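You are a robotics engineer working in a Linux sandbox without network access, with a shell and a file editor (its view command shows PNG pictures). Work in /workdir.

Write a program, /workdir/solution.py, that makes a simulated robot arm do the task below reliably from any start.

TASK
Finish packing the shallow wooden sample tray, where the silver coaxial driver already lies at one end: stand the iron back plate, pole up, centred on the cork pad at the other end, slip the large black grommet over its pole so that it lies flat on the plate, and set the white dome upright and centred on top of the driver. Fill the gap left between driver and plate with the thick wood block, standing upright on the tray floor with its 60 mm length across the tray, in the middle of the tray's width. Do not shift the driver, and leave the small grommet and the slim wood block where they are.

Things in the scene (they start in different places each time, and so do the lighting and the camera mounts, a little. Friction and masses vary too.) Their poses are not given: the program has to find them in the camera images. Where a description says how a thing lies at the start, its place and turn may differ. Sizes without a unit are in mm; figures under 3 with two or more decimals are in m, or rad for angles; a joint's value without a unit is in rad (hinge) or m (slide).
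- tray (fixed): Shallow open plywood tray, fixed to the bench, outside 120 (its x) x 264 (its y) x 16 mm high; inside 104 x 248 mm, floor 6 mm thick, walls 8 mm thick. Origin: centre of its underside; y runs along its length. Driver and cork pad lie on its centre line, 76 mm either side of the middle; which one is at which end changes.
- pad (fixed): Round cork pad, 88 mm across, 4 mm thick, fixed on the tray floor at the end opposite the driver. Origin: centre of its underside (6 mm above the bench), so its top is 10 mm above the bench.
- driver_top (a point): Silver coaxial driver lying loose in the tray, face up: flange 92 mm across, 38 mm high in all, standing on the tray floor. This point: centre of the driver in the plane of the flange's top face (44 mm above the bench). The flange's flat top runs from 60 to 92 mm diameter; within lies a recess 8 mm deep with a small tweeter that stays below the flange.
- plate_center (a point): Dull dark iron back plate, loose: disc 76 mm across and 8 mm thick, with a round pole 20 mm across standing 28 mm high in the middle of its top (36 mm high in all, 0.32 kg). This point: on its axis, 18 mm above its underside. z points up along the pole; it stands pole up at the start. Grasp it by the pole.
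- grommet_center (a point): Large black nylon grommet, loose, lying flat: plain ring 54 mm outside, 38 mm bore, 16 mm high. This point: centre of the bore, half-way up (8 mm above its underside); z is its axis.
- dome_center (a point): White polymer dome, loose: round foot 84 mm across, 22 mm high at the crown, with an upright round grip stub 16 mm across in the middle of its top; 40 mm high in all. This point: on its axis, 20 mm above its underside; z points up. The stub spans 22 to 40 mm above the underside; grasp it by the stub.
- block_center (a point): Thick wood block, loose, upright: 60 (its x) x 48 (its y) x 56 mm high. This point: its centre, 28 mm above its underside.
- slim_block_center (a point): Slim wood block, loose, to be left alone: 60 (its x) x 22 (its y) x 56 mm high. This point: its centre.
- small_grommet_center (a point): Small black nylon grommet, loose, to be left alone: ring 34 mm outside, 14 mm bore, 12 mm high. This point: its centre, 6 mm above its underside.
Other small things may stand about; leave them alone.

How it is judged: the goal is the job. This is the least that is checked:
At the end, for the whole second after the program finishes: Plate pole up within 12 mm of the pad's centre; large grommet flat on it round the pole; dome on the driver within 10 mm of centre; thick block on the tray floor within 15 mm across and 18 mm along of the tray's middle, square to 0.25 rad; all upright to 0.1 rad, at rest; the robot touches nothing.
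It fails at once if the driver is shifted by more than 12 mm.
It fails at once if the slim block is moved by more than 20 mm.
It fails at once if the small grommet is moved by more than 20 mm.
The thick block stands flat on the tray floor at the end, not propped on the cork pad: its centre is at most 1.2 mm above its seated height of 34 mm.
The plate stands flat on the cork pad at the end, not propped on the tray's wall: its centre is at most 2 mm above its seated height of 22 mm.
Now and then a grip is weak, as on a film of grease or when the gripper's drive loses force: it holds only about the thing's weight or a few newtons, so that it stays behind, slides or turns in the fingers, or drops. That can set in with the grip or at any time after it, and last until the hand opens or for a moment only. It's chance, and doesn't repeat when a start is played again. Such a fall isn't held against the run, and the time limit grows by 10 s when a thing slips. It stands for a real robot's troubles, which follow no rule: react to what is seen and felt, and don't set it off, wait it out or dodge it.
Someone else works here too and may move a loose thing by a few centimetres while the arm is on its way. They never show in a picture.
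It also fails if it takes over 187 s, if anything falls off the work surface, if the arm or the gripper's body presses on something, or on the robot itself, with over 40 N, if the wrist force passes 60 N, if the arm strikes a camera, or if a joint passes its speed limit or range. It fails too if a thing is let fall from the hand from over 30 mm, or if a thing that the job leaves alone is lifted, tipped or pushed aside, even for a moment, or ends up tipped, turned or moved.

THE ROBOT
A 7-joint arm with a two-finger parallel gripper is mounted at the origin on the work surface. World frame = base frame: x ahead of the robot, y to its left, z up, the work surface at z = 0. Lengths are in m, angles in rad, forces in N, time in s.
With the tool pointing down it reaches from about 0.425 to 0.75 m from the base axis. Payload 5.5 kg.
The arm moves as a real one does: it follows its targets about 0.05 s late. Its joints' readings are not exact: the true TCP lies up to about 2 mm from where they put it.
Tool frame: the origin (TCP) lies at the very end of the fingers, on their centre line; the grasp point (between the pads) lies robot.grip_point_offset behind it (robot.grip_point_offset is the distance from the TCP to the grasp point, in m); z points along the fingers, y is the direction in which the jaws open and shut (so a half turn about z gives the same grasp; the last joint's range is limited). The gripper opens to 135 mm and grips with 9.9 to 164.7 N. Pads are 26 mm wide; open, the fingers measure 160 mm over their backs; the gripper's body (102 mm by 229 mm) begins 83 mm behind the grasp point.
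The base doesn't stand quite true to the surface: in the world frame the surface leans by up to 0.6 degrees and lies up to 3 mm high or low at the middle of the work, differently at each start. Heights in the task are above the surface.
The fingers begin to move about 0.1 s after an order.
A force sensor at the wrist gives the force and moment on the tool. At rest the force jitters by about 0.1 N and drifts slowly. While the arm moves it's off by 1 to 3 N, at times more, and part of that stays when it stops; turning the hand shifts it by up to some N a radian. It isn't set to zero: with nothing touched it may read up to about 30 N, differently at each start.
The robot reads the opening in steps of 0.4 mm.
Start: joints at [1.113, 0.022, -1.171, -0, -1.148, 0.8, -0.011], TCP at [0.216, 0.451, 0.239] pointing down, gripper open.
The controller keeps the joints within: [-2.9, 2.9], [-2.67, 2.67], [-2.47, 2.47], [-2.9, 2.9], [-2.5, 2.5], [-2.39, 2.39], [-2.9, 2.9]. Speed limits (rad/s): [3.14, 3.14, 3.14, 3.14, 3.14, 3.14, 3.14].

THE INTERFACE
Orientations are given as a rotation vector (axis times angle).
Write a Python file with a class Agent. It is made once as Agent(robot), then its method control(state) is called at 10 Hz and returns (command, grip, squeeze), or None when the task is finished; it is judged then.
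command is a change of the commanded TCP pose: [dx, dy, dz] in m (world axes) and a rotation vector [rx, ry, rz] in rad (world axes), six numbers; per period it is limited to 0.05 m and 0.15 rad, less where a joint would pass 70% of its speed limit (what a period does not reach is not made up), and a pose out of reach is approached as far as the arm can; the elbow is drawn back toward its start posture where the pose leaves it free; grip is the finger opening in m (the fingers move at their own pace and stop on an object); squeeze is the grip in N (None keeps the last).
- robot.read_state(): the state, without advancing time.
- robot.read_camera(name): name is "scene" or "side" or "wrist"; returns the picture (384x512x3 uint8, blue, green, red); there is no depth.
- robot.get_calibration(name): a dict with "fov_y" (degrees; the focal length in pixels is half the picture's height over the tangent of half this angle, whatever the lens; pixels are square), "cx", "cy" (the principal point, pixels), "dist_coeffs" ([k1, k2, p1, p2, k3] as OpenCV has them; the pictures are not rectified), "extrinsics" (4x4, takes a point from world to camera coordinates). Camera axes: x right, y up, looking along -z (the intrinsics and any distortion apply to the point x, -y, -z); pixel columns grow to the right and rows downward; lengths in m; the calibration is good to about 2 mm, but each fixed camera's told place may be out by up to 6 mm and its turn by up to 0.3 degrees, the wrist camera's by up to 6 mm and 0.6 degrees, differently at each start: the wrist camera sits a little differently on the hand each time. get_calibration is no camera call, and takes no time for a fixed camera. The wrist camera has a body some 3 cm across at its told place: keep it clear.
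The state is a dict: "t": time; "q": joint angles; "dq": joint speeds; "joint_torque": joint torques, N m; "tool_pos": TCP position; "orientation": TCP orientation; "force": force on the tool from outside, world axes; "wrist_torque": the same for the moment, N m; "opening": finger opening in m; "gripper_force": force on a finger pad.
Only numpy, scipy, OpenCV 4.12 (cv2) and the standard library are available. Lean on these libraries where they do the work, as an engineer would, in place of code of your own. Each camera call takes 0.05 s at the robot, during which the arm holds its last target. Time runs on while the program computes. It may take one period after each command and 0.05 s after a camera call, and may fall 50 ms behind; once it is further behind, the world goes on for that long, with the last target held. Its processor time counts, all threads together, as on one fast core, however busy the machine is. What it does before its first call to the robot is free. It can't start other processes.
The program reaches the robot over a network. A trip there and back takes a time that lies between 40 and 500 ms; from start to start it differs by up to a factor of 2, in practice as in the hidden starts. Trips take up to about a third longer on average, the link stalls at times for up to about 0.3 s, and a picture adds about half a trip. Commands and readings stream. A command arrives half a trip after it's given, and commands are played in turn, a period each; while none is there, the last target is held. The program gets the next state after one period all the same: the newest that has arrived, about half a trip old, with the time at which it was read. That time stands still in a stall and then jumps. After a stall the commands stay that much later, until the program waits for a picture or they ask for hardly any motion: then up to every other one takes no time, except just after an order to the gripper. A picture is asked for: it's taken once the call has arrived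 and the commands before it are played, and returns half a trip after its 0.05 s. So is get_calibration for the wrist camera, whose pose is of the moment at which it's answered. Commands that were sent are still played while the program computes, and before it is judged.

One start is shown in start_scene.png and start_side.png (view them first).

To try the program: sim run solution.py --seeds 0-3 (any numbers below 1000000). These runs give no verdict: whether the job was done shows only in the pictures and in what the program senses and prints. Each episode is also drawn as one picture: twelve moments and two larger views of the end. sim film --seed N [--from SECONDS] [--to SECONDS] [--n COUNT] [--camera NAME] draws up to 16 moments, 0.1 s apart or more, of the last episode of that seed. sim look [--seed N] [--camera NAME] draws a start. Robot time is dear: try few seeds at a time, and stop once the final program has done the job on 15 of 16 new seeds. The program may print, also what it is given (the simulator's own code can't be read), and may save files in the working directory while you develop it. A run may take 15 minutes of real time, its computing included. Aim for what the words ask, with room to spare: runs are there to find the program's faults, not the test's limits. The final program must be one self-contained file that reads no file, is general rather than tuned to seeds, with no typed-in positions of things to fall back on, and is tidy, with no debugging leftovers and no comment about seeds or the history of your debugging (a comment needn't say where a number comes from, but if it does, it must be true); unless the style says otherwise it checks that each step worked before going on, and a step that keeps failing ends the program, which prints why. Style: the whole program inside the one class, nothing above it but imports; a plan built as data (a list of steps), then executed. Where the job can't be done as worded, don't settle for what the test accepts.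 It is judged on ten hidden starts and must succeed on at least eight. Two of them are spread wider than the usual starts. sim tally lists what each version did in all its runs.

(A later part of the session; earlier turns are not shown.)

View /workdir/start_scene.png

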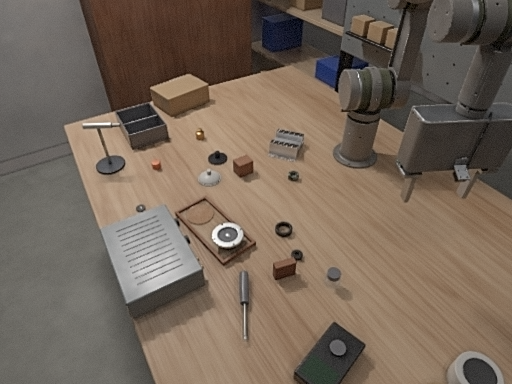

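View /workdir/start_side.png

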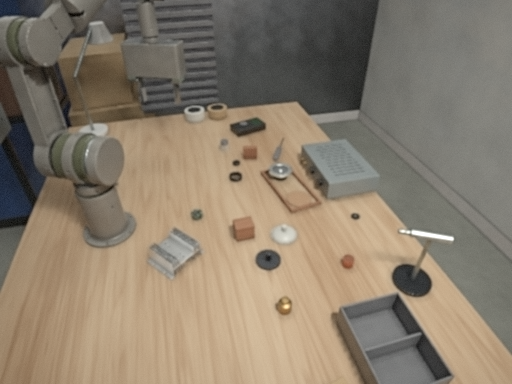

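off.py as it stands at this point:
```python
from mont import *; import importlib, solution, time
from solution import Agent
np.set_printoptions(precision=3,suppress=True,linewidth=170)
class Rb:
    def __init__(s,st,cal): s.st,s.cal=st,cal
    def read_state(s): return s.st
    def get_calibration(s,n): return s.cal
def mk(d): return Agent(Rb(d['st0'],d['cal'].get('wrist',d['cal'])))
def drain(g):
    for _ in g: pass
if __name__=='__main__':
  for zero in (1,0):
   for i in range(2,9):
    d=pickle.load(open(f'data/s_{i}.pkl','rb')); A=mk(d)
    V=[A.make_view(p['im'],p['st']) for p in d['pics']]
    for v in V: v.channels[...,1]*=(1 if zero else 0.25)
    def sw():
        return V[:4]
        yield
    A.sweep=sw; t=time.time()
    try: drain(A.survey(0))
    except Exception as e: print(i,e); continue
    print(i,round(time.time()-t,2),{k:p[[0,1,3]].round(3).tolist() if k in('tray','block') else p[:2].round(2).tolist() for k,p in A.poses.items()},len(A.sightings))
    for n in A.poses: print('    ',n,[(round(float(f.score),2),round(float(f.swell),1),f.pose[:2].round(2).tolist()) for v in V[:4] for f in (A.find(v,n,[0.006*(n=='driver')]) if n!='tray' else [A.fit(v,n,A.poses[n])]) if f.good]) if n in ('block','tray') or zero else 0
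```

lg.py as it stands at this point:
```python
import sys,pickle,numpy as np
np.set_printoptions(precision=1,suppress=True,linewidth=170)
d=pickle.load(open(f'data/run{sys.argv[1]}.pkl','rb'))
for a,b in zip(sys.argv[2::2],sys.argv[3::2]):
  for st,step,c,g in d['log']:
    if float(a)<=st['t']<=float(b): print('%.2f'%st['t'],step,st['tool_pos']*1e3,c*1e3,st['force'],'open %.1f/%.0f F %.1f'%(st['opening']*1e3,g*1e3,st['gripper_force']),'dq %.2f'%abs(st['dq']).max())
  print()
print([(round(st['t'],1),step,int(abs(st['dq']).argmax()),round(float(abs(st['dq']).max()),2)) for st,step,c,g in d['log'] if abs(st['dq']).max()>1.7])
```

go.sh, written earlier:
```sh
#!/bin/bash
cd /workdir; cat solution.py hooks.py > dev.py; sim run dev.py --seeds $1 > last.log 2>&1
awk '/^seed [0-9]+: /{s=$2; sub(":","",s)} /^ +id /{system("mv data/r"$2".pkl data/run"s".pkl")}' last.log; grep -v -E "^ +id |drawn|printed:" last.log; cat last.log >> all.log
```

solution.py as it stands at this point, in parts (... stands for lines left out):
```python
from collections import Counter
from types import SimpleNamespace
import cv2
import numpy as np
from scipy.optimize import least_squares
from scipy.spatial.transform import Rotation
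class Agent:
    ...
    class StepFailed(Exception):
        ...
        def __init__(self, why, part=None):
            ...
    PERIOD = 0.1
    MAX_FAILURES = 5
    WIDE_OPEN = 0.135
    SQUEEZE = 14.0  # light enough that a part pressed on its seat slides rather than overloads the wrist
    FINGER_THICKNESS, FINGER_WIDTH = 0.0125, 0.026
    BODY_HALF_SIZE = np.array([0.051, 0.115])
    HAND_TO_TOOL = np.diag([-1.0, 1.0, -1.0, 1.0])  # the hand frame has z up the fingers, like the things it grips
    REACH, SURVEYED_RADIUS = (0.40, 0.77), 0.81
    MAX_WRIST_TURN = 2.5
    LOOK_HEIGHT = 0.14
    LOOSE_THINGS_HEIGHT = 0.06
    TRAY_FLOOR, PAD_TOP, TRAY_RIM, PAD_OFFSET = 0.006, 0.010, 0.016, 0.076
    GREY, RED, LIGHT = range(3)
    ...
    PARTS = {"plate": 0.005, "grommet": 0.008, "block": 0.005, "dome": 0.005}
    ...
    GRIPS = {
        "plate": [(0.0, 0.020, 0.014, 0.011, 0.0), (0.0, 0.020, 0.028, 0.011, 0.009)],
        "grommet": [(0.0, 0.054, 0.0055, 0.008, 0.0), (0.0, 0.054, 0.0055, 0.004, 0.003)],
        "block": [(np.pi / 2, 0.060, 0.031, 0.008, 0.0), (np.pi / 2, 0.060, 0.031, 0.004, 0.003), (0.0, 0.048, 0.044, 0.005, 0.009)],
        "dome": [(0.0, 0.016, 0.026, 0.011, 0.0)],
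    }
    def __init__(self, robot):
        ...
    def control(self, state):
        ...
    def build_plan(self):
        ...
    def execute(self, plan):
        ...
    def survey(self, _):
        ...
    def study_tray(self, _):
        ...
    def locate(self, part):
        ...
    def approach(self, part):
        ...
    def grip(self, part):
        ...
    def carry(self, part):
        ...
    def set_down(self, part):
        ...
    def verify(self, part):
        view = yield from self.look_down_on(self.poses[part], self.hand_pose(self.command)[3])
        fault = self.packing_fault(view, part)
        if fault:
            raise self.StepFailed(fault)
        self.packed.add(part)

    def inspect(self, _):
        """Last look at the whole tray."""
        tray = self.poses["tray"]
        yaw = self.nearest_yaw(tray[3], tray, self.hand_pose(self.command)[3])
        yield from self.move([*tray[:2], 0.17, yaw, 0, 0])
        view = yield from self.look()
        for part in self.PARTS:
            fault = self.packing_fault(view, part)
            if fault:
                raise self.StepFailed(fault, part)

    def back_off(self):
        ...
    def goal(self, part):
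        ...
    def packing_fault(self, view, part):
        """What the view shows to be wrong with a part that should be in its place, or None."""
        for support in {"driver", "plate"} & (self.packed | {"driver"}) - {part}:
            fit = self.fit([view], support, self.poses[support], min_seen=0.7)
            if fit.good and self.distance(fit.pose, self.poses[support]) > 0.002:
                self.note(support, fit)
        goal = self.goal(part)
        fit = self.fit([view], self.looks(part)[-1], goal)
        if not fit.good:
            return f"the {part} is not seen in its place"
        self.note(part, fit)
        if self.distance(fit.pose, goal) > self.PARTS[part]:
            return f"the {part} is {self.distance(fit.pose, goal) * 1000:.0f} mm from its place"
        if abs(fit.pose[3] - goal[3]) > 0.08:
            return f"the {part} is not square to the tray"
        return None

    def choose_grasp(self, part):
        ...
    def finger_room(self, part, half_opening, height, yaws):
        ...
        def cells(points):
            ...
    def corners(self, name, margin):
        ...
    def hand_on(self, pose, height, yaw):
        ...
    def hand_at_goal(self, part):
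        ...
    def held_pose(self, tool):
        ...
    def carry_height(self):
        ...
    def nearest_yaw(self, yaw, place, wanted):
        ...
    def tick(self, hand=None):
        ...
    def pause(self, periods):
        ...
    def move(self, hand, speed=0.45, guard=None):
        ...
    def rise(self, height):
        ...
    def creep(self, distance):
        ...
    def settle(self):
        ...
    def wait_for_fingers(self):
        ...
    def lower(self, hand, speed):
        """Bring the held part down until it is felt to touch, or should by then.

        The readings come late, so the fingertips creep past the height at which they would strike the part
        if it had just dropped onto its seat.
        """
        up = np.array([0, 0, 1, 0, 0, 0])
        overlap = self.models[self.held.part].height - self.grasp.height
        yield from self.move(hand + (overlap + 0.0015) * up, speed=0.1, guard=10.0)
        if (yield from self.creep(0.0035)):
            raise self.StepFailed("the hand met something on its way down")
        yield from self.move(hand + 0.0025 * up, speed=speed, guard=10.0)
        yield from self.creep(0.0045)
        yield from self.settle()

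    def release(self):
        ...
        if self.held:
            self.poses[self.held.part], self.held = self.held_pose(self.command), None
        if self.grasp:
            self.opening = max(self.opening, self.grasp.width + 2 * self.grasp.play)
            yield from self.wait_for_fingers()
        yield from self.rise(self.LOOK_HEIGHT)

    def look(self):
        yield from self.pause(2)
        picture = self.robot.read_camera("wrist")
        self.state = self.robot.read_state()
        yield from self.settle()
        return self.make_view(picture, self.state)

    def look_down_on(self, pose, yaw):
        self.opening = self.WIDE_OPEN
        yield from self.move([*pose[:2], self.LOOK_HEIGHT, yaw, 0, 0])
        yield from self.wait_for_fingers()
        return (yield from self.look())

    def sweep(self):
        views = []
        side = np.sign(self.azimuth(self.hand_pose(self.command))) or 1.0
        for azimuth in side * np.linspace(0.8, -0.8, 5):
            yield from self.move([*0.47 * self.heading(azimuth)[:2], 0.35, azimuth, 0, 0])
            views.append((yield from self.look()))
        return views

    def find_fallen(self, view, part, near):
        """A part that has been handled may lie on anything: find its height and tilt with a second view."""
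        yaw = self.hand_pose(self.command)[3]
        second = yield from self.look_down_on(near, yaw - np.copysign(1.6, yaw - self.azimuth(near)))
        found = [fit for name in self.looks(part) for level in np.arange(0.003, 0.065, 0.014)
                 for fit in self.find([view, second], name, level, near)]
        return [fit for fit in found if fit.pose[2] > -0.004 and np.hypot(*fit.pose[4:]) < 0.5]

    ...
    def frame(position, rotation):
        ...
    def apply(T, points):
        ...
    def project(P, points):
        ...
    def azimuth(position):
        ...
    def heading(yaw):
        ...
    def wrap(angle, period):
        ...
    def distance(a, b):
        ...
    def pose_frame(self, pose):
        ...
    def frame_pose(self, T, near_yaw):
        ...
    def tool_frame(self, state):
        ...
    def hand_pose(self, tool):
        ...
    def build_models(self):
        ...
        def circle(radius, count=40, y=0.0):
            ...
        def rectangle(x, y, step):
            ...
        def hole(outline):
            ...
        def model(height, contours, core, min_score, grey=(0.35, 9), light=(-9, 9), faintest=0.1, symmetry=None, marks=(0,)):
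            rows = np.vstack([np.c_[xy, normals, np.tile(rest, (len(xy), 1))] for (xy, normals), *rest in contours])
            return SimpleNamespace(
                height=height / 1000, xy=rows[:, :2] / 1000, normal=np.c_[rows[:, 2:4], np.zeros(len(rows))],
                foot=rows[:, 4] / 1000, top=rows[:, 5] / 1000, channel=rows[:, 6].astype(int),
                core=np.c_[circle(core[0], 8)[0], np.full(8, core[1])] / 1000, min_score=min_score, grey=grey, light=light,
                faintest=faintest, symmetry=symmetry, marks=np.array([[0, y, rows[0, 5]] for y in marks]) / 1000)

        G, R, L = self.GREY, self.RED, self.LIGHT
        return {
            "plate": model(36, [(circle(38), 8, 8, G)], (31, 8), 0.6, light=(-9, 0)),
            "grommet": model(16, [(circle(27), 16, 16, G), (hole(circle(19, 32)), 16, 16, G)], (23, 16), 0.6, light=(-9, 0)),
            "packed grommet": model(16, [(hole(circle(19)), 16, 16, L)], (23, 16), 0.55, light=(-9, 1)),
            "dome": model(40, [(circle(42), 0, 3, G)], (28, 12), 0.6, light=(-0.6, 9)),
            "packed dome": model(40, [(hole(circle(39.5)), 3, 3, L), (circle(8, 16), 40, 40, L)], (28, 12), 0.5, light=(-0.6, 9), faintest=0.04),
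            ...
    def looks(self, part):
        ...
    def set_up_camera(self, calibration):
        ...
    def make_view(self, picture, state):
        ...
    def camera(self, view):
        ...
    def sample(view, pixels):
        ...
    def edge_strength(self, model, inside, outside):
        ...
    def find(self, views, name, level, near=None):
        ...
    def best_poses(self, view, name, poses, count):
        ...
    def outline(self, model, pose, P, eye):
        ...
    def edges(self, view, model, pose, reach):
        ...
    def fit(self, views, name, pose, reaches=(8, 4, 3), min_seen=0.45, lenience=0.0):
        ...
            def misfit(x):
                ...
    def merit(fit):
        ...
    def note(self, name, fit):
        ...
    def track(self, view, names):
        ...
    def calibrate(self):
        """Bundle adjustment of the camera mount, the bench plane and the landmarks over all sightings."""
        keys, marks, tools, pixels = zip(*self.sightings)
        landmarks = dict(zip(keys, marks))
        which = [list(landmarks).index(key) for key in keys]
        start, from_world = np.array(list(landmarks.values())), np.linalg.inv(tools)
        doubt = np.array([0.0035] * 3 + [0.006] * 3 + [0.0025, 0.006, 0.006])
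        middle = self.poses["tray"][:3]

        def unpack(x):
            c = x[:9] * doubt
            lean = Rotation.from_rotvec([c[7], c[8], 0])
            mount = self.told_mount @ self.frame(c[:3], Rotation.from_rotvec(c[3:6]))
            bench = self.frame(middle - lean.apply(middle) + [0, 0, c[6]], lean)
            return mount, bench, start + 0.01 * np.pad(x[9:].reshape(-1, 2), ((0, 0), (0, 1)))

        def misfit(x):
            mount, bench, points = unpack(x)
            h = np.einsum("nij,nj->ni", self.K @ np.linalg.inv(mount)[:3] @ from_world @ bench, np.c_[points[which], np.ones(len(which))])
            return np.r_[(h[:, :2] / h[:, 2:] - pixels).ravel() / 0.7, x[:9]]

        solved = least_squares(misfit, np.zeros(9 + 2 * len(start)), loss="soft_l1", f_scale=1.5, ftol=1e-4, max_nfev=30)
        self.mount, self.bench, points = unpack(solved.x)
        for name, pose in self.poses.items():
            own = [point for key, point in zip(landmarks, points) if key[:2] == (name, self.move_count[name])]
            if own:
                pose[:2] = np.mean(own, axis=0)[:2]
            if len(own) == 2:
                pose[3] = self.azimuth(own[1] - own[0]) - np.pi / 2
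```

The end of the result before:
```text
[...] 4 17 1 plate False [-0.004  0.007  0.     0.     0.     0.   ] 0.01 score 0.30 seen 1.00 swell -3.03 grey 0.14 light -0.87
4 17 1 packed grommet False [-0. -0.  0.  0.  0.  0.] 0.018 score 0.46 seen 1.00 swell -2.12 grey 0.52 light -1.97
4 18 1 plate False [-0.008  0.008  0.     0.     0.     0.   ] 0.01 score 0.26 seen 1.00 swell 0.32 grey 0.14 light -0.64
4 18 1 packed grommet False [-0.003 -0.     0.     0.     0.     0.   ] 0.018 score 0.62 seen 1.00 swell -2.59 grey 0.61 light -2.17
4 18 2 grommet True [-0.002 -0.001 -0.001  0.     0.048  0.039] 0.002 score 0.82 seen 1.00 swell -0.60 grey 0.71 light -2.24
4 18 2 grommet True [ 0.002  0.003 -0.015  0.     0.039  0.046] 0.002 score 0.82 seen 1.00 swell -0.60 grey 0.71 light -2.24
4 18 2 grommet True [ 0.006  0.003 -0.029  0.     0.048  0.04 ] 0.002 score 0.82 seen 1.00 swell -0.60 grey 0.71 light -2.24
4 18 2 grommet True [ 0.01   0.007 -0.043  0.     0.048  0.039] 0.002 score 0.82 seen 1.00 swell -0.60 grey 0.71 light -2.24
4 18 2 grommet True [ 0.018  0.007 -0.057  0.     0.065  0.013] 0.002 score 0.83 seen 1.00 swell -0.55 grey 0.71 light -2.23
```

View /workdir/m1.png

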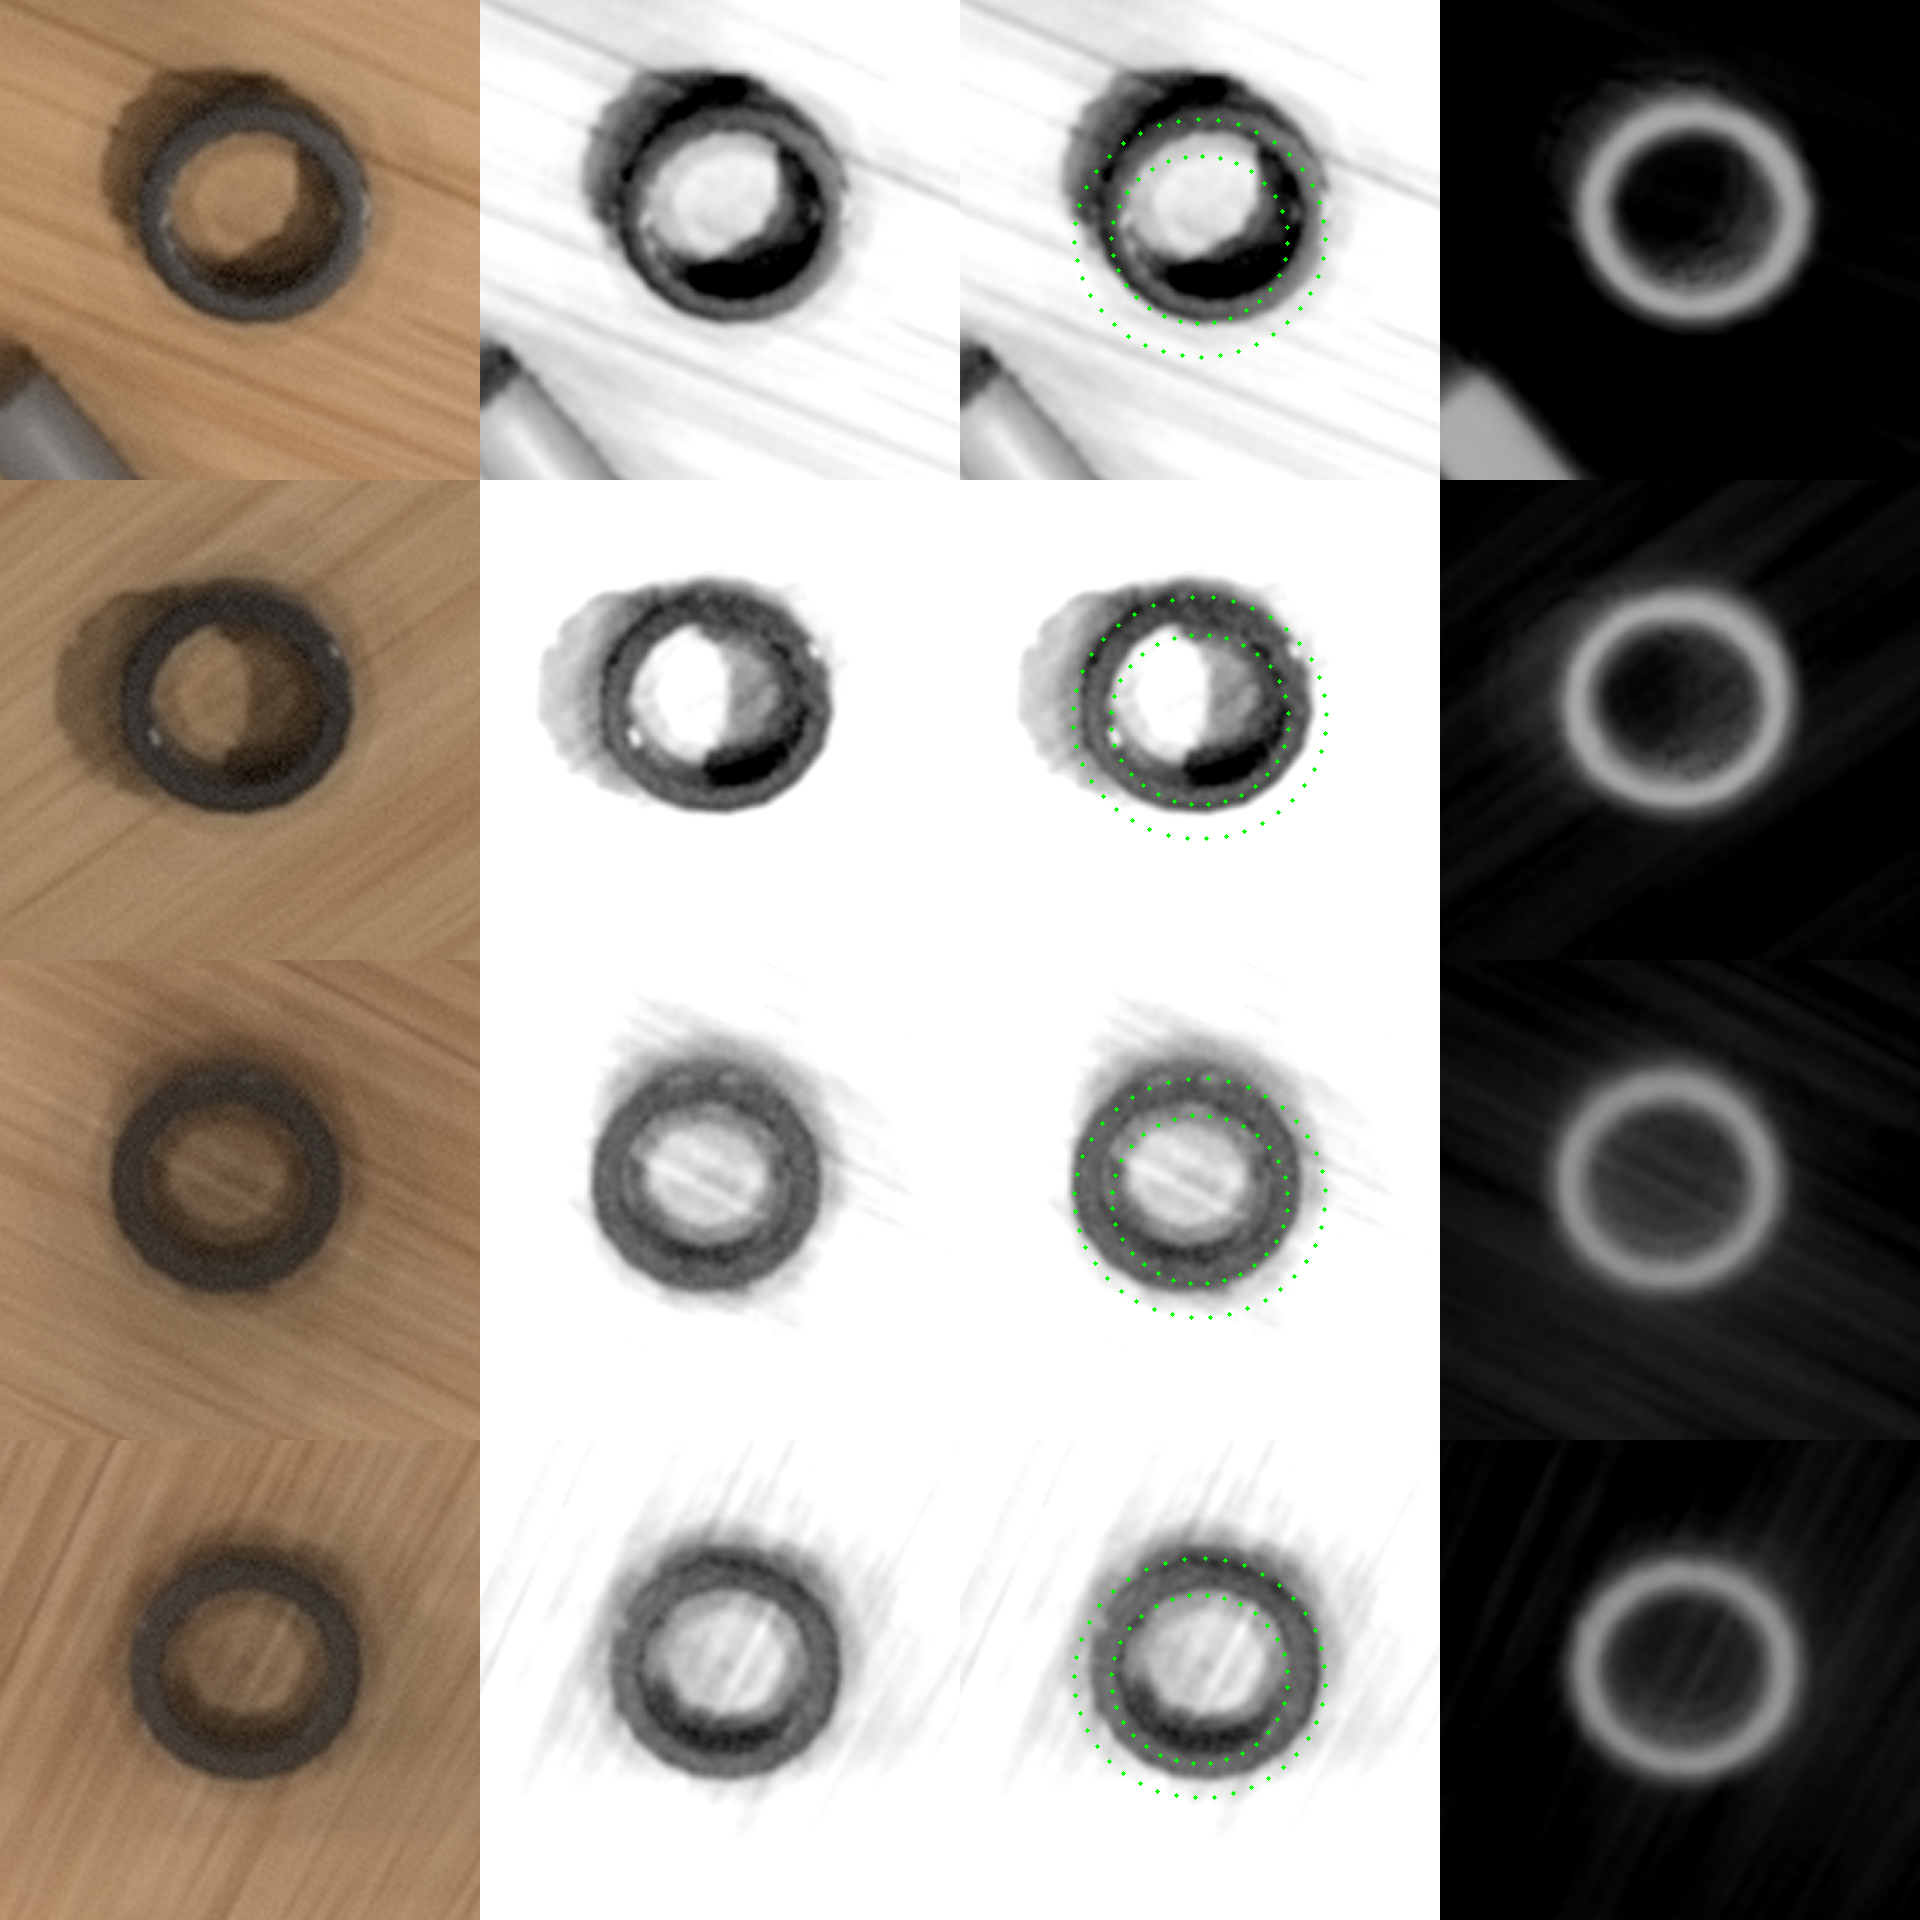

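```bash
cd /workdir; python3 - <<'E'
s=open('solution.py').read()
def rep(a,b):
    global s
    assert s.count(a)==1,(s.count(a),a)
    s=s.replace(a,b)
rep('''        for name, pose in self.poses.items():
            own = [''','''        for name in self.poses.keys() - self.handled:
            pose = self.poses[name]
            own = [''')
open('solution.py','w').write(s)
E
cat > t5.py <<'E'
from off import *
import glob,sys
for name,part,neg in (('packed grommet','grommet',('verify plate',)),('packed dome','dome',('verify block','verify plate'))):
  for fn in sorted(glob.glob('data/run*.pkl')):
    d=pickle.load(open(fn,'rb')); A=mk(d); o=[]
    for i,r in enumerate(d['views']):
      if r['step'] in ('verify '+part,'inspect job')+neg:
        A.mount,A.bench,A.poses=r['mount'],r['bench'],r['poses']; v=A.make_view(r['im'],r['st']); row=[]
        for ft in ((0.1,0.25,0.4) if part=='grommet' else (0.04,0.07,0.1)):
          A.models[name].faintest=ft; f=A.fit([v],name,A.goal(part)); row.append('%.2f'%getattr(f,'score',0))
        if getattr(f,'seen',0)>0.5: print(fn[5:-4],name,i,'NEG' if r['step'] in neg else 'pos',row,'sw %.1f l %.1f d %.1f'%(f.swell,f.light,A.distance(f.pose,A.goal(part))*1e3))
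E
python3 t5.py; python3 lg.py 1 120 122; python3 lg.py 2 34.5 37.2
```

```text
run0 packed grommet 12 NEG ['0.59', '0.33', '0.15'] sw 0.3 l -2.2 d 6.6
run0 packed grommet 17 pos ['0.85', '0.85', '0.85'] sw 0.2 l -2.1 d 0.9
run1 packed grommet 12 NEG ['0.51', '0.27', '0.20'] sw -0.0 l -1.5 d 7.4
run1 packed grommet 17 pos ['0.80', '0.80', '0.80'] sw -0.2 l -1.9 d 0.6
run1 packed grommet 44 pos ['0.94', '0.94', '0.91'] sw -0.1 l -1.7 d 0.2
run1 packed grommet 51 pos ['0.92', '0.92', '0.92'] sw -0.1 l -1.7 d 0.9
run2 packed grommet 17 pos ['0.51', '0.43', '0.34'] sw -2.9 l -1.8 d 6.6
run2 packed grommet 39 pos ['0.83', '0.80', '0.78'] sw 0.2 l -2.2 d 2.2
run2 packed grommet 40 pos ['0.82', '0.82', '0.82'] sw -0.0 l -1.8 d 2.0
run3 packed grommet 17 pos ['0.39', '0.35', '0.19'] sw -4.4 l -2.0 d 2.6
run0 packed dome 12 NEG ['0.38', '0.31', '0.28'] sw -1.3 l -1.1 d 4.7
run1 packed dome 25 NEG ['0.44', '0.41', '0.42'] sw 0.0 l -0.2 d 9.4
run1 packed dome 37 pos ['0.73', '0.66', '0.57'] sw -0.0 l 0.7 d 2.2
run1 packed dome 44 pos ['0.69', '0.59', '0.52'] sw -0.2 l 0.5 d 0.5
run1 packed dome 51 pos ['0.69', '0.61', '0.51'] sw -0.2 l 0.5 d 0.4
run2 packed dome 27 NEG ['0.43', '0.41', '0.43'] sw 1.0 l -0.6 d 9.3
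run2 packed dome 32 pos ['0.56', '0.54', '0.51'] sw 0.2 l 0.5 d 0.6
run2 packed dome 33 pos ['0.58', '0.56', '0.49'] sw 0.2 l 0.2 d 0.3
run2 packed dome 40 pos ['0.55', '0.51', '0.46'] sw 0.1 l 0.2 d 0.4
120.04 verify dome [666.9 -96.  141.5] [667.5 -95.7 141.4] [ 0.3 -7.5 -3. ] open 68.2/135 F 0.0 dq 0.00
120.10 verify dome [666.8 -96.  141.5] [667.5 -95.7 141.4] [ 0.3 -7.5 -3. ] open 80.3/135 F 0.0 dq 0.00
120.26 verify dome [666.7 -96.  141.5] [667.5 -95.7 141.4] [ 0.2 -7.3 -3.2] open 112.0/135 F 0.0 dq 0.00
120.35 verify dome [666.6 -96.  141.5] [667.5 -95.7 141.4] [ 0.2 -7.4 -3. ] open 129.3/135 F 0.0 dq 0.00
120.42 verify dome [666.6 -96.  141.6] [667.5 -95.7 141.4] [ 0.1 -7.2 -4.1] open 133.8/135 F 0.0 dq 0.01
120.53 verify dome [667.7 -96.1 142.6] [667.5 -95.7 141.4] [ 0.3 -7.6 -3. ] open 135.0/135 F 0.0 dq 0.01
120.62 verify dome [667.9 -96.2 142.7] [667.5 -95.7 141.4] [ 0.2 -7.5 -3.3] open 135.0/135 F 0.0 dq 0.01
120.76 verify dome [668.2 -95.8 142.8] [667.5 -95.7 141.4] [ 0.4 -7.4 -3.3] open 135.0/135 F 0.0 dq 0.01
121.25 locate dome [667.6 -96.1 141.7] [667.5 -95.7 141.4] [ 0.7 -7.4 -2.8] open 135.0/135 F 0.0 dq 0.01
121.35 locate dome [667.5 -96.1 141.6] [667.5 -95.7 141.4] [ 0.8 -7.5 -2.9] open 135.0/135 F 0.0 dq 0.00
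121.44 locate dome [667.4 -96.1 141.5] [667.5 -95.7 141.4] [ 0.8 -7.3 -2.9] open 135.0/135 F 0.0 dq 0.00
121.98 locate dome [667.2 -96.  141.4] [664.8 -99.7 143.5] [ 0.3 -7.2 -3.1] open 135.0/135 F 0.0 dq 0.01

[(13.4, 'study_tray tray', 5, 1.78), (13.4, 'study_tray tray', 5, 2.02), (13.6, 'study_tray tray', 5, 2.08), (16.5, 'study_tray tray', 4, 2.14), (16.6, 'study_tray tray', 4, 2.06), (16.6, 'study_tray tray', 5, 1.86)]
34.65 set_down plate [533.2 -55.3  21. ] [533.  -55.5  69.5] [ -0.6  -3.2 -11.1] open 41.8/42 F 0.0 dq 0.00
34.74 set_down plate [533.9 -55.3  21.8] [533.  -55.5  89. ] [ -0.5  -3.1 -13.4] open 41.8/42 F 0.0 dq 0.10
34.76 set_down plate [534.3 -55.4  22.8] [533.  -55.5 107.6] [  0.4  -3.1 -13.6] open 41.8/42 F 0.0 dq 0.12
34.94 set_down plate [533.  -55.2  51.1] [533.  -55.5 123.3] [ -1.3  -2.8 -11.6] open 41.8/42 F 0.0 dq 0.30
35.00 set_down plate [533.5 -55.3  63.4] [533.  -55.5 134.1] [ -1.4  -2.8 -11. ] open 41.8/42 F 0.0 dq 0.32
35.12 set_down plate [534.1 -55.4  87.6] [533.  -55.5 138.1] [ -0.7  -3.  -11.3] open 41.8/42 F 0.0 dq 0.33
35.21 verify plate [534.3 -55.4 104.9] [532.9 -55.5 138.1] [ -0.2  -3.  -10.6] open 41.8/135 F 0.0 dq 0.31
35.31 verify plate [534.1 -55.4 121.2] [532.9 -55.5 138.1] [-0.3 -3.3 -9.9] open 41.8/135 F 0.0 dq 0.27
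35.44 verify plate [533.8 -55.3 135.5] [532.9 -55.5 138.1] [-1.  -2.5 -9.3] open 41.8/135 F 0.0 dq 0.11
35.55 verify plate [533.5 -55.3 138.7] [532.9 -55.5 138.1] [ -0.7  -3.  -10.6] open 41.8/135 F 0.0 dq 0.01
35.65 verify plate [533.3 -55.3 138.7] [532.9 -55.5 138.1] [ -0.4  -2.9 -11.2] open 50.1/135 F 0.0 dq 0.00
35.73 verify plate [533.2 -55.3 138.7] [532.9 -55.5 138.1] [ -0.4  -3.  -11.4] open 63.7/135 F 0.0 dq 0.00
35.84 verify plate [533.1 -55.2 138.7] [532.9 -55.5 138.1] [ -0.3  -2.9 -11.3] open 87.1/135 F 0.0 dq 0.00
35.92 verify plate [533.  -55.2 138.7] [532.9 -55.5 138.1] [ -0.3  -3.  -11.3] open 104.1/135 F 0.0 dq 0.00
36.02 verify plate [532.9 -55.2 138.7] [532.9 -55.5 138.1] [ -0.3  -2.9 -11.2] open 122.5/135 F 0.0 dq 0.00
36.12 verify plate [532.9 -55.2 138.6] [532.9 -55.5 138.1] [ -0.3  -2.9 -11.3] open 133.8/135 F 0.0 dq 0.00
36.24 verify plate [532.8 -55.2 138.6] [532.9 -55.5 138.1] [ -0.3  -2.9 -11.3] open 135.0/135 F 0.0 dq 0.00
36.34 verify plate [532.7 -55.2 138.6] [532.9 -55.5 138.1] [ -0.4  -2.9 -11.2] open 135.0/135 F 0.0 dq 0.00
36.43 verify plate [532.7 -55.2 138.6] [532.9 -55.5 138.1] [ -0.5  -3.  -11.2] open 135.0/135 F 0.0 dq 0.00
37.04 locate grommet [532.5 -55.  138.6] [531.6 -50.9 138.1] [ -0.5  -2.8 -11.1] open 135.0/135 F 0.0 dq 0.01
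37.16 locate grommet [532.5 -54.7 138.6] [527.9 -38.7 138.1] [ -0.4  -3.  -11.3] open 135.0/135 F 0.0 dq 0.00

[(83.7, 'locate dome', 6, 1.79), (83.8, 'locate dome', 6, 1.9), (83.9, 'locate dome', 6, 1.93)]
```

```bash
cd /workdir; python3 show.py 2 "[27,31,32,40]"
```

View /workdir/m0.png

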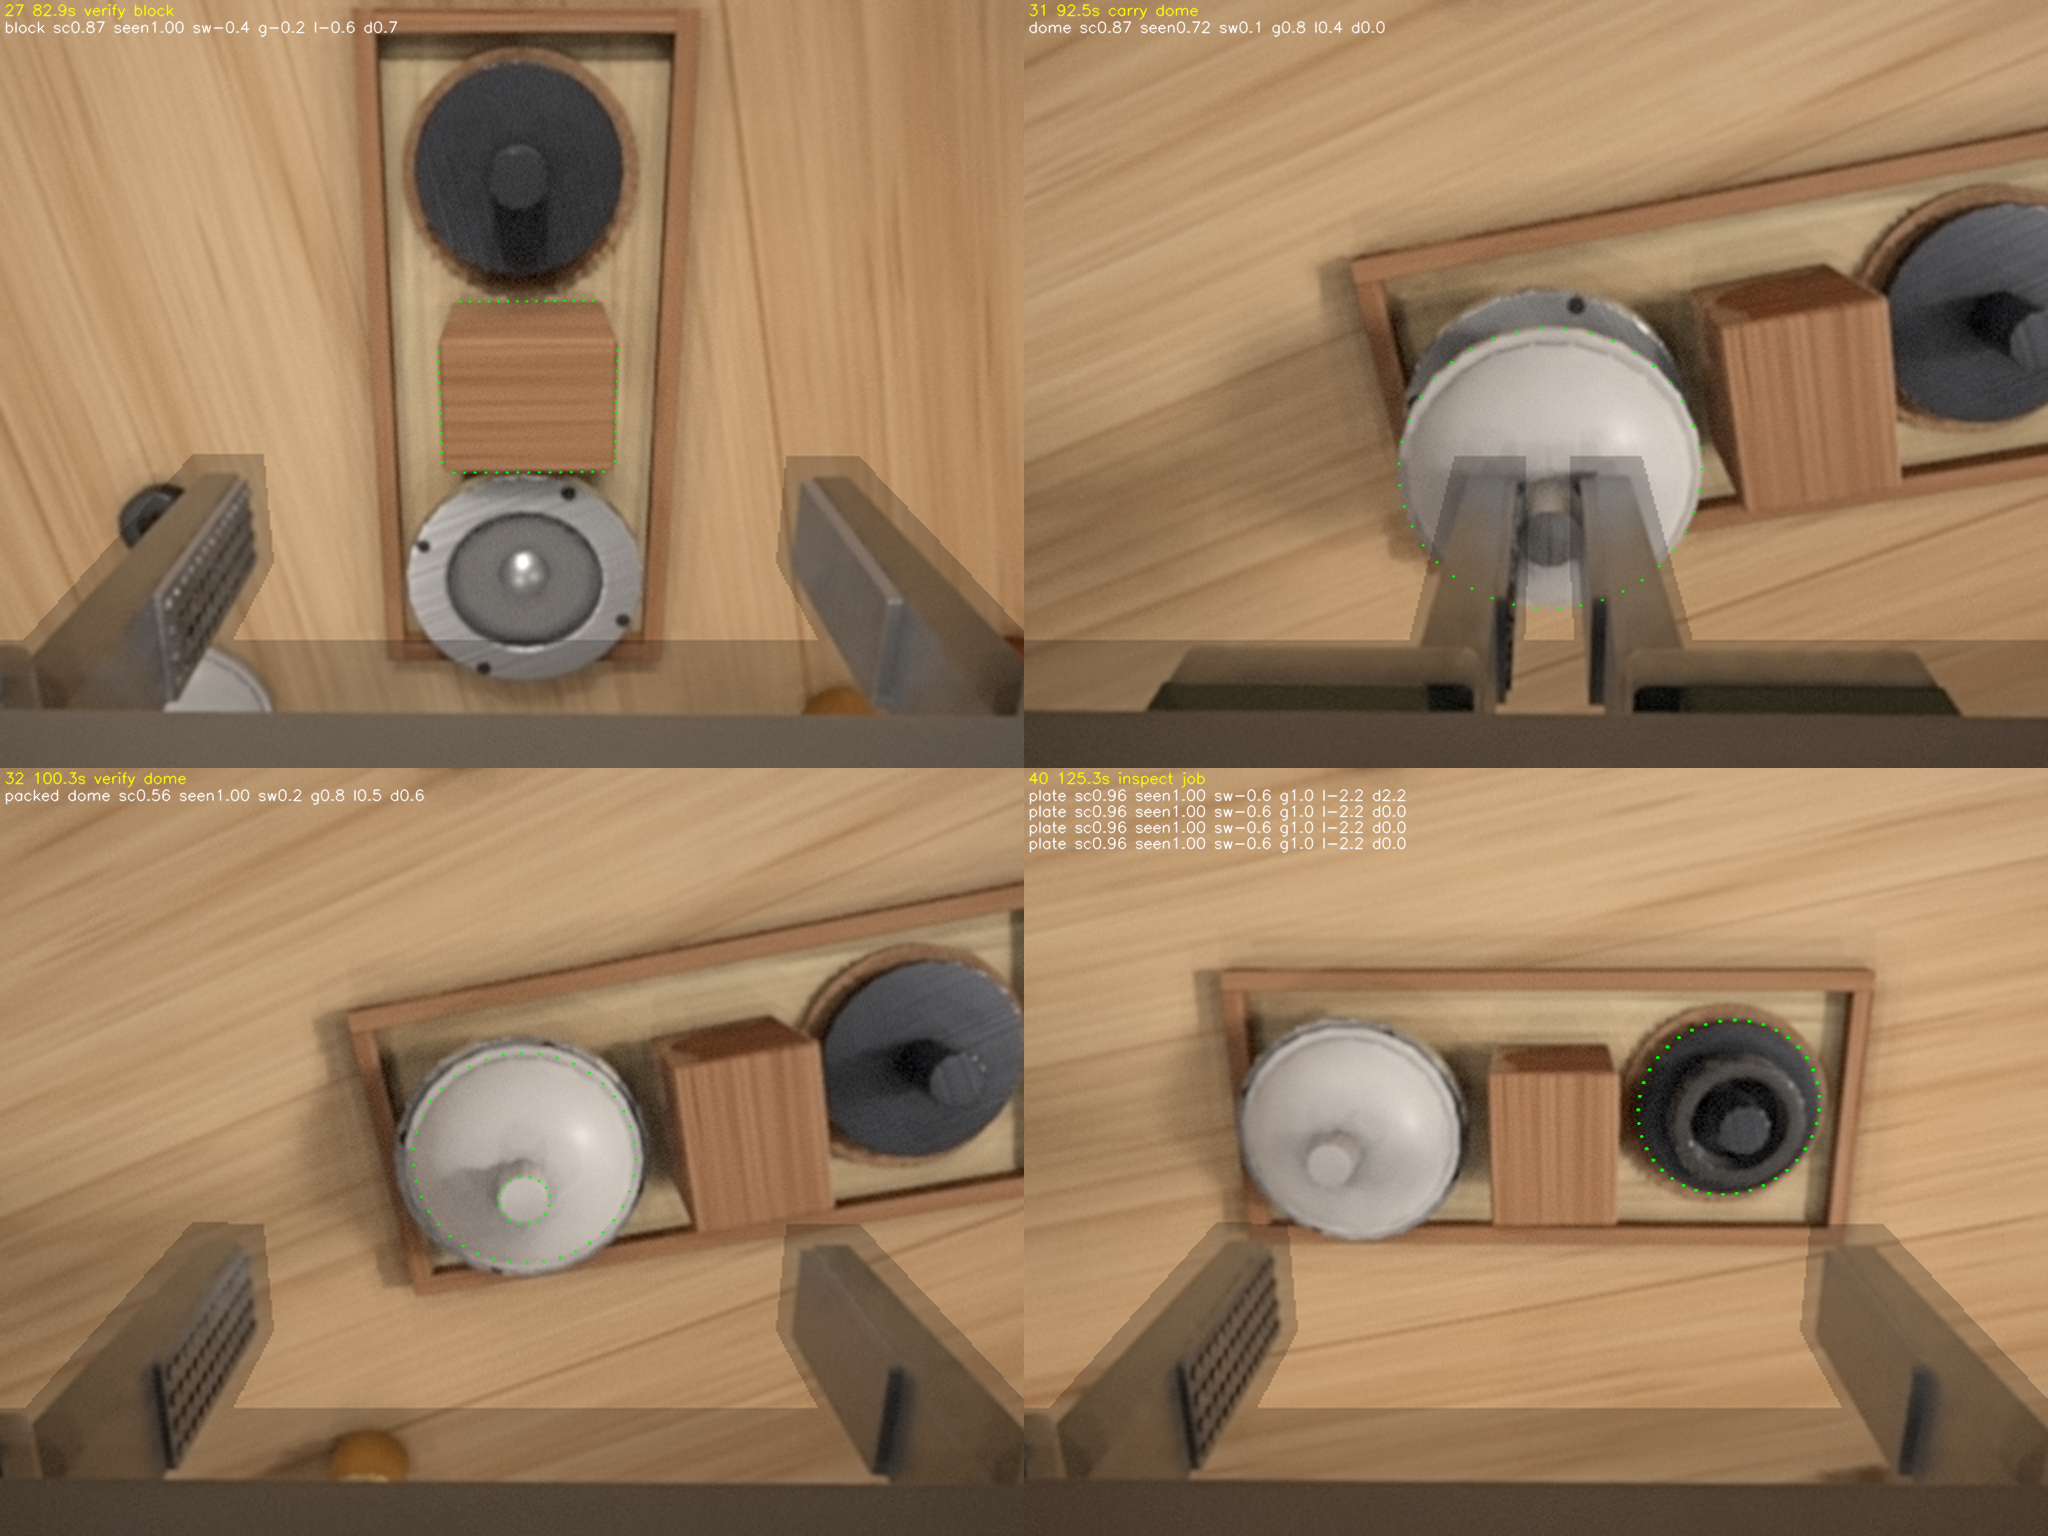

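```bash
cd /workdir; python3 - <<'E'
s=open('solution.py').read()
def rep(a,b):
    global s
    assert s.count(a)==1,(s.count(a),a)
    s=s.replace(a,b)
def between(a,b,new):
    global s
    i=s.index(a); j=s.index(b,i); s=s[:i]+new+s[j:]
between('    def look(self):','    def sweep(','''    def look(self):
        """A view taken with the arm at rest."""
        for _ in range(3):
            yield from self.pause(2)
            picture = self.robot.read_camera("wrist")
            state = self.state = self.robot.read_state()
            yield from self.settle()
            if np.abs(state["dq"]).max() < 0.05 and np.linalg.norm(state["tool_pos"] - self.state["tool_pos"]) < 0.002:
                break
        return self.make_view(picture, state)

    def look_down_on(self, pose, yaw, beyond=0.0, height=LOOK_HEIGHT):
        """Look with the open fingers over the pose, or `beyond` it, which puts the camera more nearly above it."""
        self.opening = self.WIDE_OPEN
        yield from self.move([*(pose[:3] + beyond * self.heading(yaw))[:2], height, yaw, 0, 0])
        yield from self.wait_for_fingers()
        return (yield from self.look())

''')
rep('''self.poses[part], self.hand_pose(self.command)[3])
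        fault''','''self.poses[part], self.hand_pose(self.command)[3], beyond=0.045)
        fault''')
rep('''        yield from self.move([*tray[:2], 0.17, yaw, 0, 0])
        view = yield from self.look()
''','''        view = yield from self.look_down_on(tray, yaw, beyond=0.06, height=0.17)
''')
between('        for support in {"driver"','        if self.distance(fit.pose, goal) >','''        driver = self.fit([view], "driver", self.poses["driver"], min_seen=0.7)
        if driver.good and part == "dome":
            return "the driver is bare"
        if driver.good and self.distance(driver.pose, self.poses["driver"]) > 0.003:
            self.note("driver", driver)
        goal = self.goal(part)
        nudges = [np.zeros(3), *(0.008 * self.heading(angle) for angle in np.arange(6) * np.pi / 3)]
        fits = [self.fit([view], self.looks(part)[-1], goal + np.r_[nudge, 0, 0, 0]) for nudge in nudges]
        fit = max((fit for fit in fits if fit.good), key=self.merit, default=None)
        if fit is None:
            return f"the {part} is not seen in its place"
        self.note(part, fit)
''')
rep('(23, 16), 0.55, light=(-9, 1))','(23, 16), 0.55, light=(-9, 1), faintest=0.3)')
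rep('''model(40, [(hole(circle(39.5)), 3, 3, L), (circle(8, 16), 40, 40, L)], (28, 12), 0.5, light=(-0.6, 9), faintest=0.04)''','''model(40, [(hole(circle(39.5)), 3, 3, L), (circle(8, 24), 40, 40, L)], (28, 12), 0.45,
                                 light=(-0.4, 9), faintest=0.04)''')
rep('''        return [fit for fit in found if fit.pose[2] > -0.004 and np.hypot(*fit.pose[4:]) < 0.5]
''','''        best = max((fit for fit in found if fit.pose[2] > -0.006 and np.hypot(*fit.pose[4:]) < 0.5), key=self.merit, default=None)
        if best is None:
            return []
        if np.hypot(*best.pose[4:]) < 0.12:
            # Nearly level and nearly as low as the bench or the tray floor: it lies flat on that.
            across, along, _ = np.abs(self.apply(np.linalg.inv(self.pose_frame(self.poses["tray"])), best.pose[:3]))
            floor = self.TRAY_FLOOR if across < 0.06 and along < 0.132 else 0.0
            if best.pose[2] < floor + (0.002 if floor else 0.005):
                best.pose[[2, 4, 5]] = floor, 0, 0
                best = self.fit([second], best.name, best.pose)
        return [best] if best.good else []
''')
rep('''hand + 0.0025 * up, speed=speed, guard=10.0)
        yield from self.creep(0.0045)''','''hand + 0.003 * up, speed=speed, guard=10.0)
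        yield from self.creep(0.005)''')
open('solution.py','w').write(s)
E
./go.sh 3-5
```

```text
seed 3: ran (134.72 s, 1.79 s of it while the program computed)
  peaks (forces smoothed over 0.04 s; joint_speed as a share of its limit): {'wrist_N': 27.49, 'joint_speed': 0.44}; upsets: ['plate was moved 25 mm at 19.4 s']
     mount [-1.1  1.9  2.6] [5.4 3.1 8.2] lean [5.2 1.5 0. ] n 24
    17.9 locate plate
       grasp w 20 room 88 relyaw 0.00 inhand [  0.1  -0.3 -14.5] open 19.6 F 14.0
    30.0 s: carry (plate) failed: the plate has slipped in the fingers
    36.8 s: while putting it back: the hand met something on its way down
    38.5 locate plate
       grasp w 20 room 88 relyaw 0.00 inhand [  0.3  -0.3 -14.5] open 19.6 F 14.0
       touch z 0.8 lowest -0.8 Fmax 18.2
       plate err [0.4 0.3 0. ] 0.000
    62.4 locate grommet
    70.1 s: grip (grommet) failed: the grommet sits off centre between the fingers
    72.0 locate grommet
    82.5 s: grip (grommet) failed: the grommet sits off centre between the fingers
    84.2 locate grommet
    94.8 s: grip (grommet) failed: the grommet sits off centre between the fingers
    96.5 locate grommet
    106.9 s: grip (grommet) failed: the grommet sits off centre between the fingers
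    108.6 locate grommet
    119.1 s: grip (grommet) failed: the grommet sits off centre between the fingers
    120.8 locate grommet
    131.2 s: grip (grommet) failed: the grommet sits off centre between the fingers
    Giving up: grommet failed 6 times, last because the grommet sits off centre between the fingers.
seed 4: ran (92.27 s, 1.46 s of it while the program computed)
  peaks (forces smoothed over 0.04 s; joint_speed as a share of its limit): {'wrist_N': 25.11, 'joint_speed': 0.51}
     mount [ 0.   3.  -2.4] [ 3.2 -1.9 10.6] lean [0. 3. 0.] n 29
    17.1 locate plate
       grasp w 20 room 64 relyaw 0.00 inhand [ -0.7  -0.4 -14.4] open 19.6 F 14.0
       touch z -0.1 lowest -1.6 Fmax 17.1
       plate err [0.7 0.  0. ] 0.000
    37.2 locate grommet
       grasp w 54 room 56 relyaw 0.00 inhand [ 0.3 -0.1 -4. ] open 52.4 F 14.0
       touch z -0.6 lowest -2.3 Fmax 15.6
       grommet err [-0.2 -0.4  0. ] 0.000
    54.1 locate block
       grasp w 60 room 35 relyaw -0.53 inhand [  0.7  -0.2 -29.5] open 59.9 F 14.0
       touch z 2.0 lowest -0.6 Fmax 26.4
       block err [-0.4  1.3  0. ] -0.019
    70.4 locate dome
       grasp w 16 room 98 relyaw -0.00 inhand [  0.2  -0.1 -24.4] open 15.5 F 14.0
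       touch z -0.8 lowest -2.9 Fmax 17.5
       dome err [-1.2 -0.5  0. ] 0.000
    89.2 inspect job
       plate err [1.2 0.  0. ] 0.000
       grommet err [-0.2 -1.1  0. ] 0.000
       block err [0.9 1.9 0. ] -0.002
       dome err [-0.9 -0.2  0. ] 0.000
    Tray packed and checked after 90.7 s.
seed 5: ran (124.89 s, 2.12 s of it while the program computed)
  peaks (forces smoothed over 0.04 s; joint_speed as a share of its limit): {'wrist_N': 31.63, 'joint_speed': 0.6}
     mount [-2.6  4.7 -0. ] [-1.9  0.7  0.4] lean [ 6.5 -1.6  0. ] n 28
    18.2 locate plate
       grasp w 20 room 54 relyaw 0.00 inhand [ -0.6  -0.5 -14.4] open 19.6 F 14.0
       touch z -0.2 lowest -1.8 Fmax 16.5
       plate err [1. 0. 0.] 0.000
    38.2 locate grommet
       grasp w 54 room 49 relyaw -0.00 inhand [-0.3 -0.2 -5.7] open 53.9 F 14.0
       touch z None lowest -1.9 Fmax 0.4
       grommet err [-2.4  0.9  0. ] 0.000
    58.8 locate block
    66.1 s: grip (block) failed: the grip is weak (2.8 N)
    67.7 locate block
    78.4 s: grip (block) failed: the grip is weak (5.9 N)
    79.8 locate block
       grasp w 60 room 56 relyaw -0.95 inhand [  0.5  -0.8 -31.5] open 59.9 F 14.0
       touch z -0.1 lowest -1.9 Fmax 16.7
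       block err [0.4 0.8 0. ] -0.011
    103.1 locate dome
       grasp w 16 room 63 relyaw 0.00 inhand [ -0.3   0.2 -24.4] open 15.5 F 14.0
       touch z 2.7 lowest -0.7 Fmax 10.8
       dome err [ 0.1 -0.4  0. ] 0.000
    121.6 inspect job
       plate err [0.2 0.6 0. ] 0.000
       grommet err [-1.  -0.6  0. ] 0.000
       block err [ 0.2 -0.1  0. ] 0.006
       dome err [-1.   0.3  0. ] 0.000
    Tray packed and checked after 123.2 s.
3 run
```

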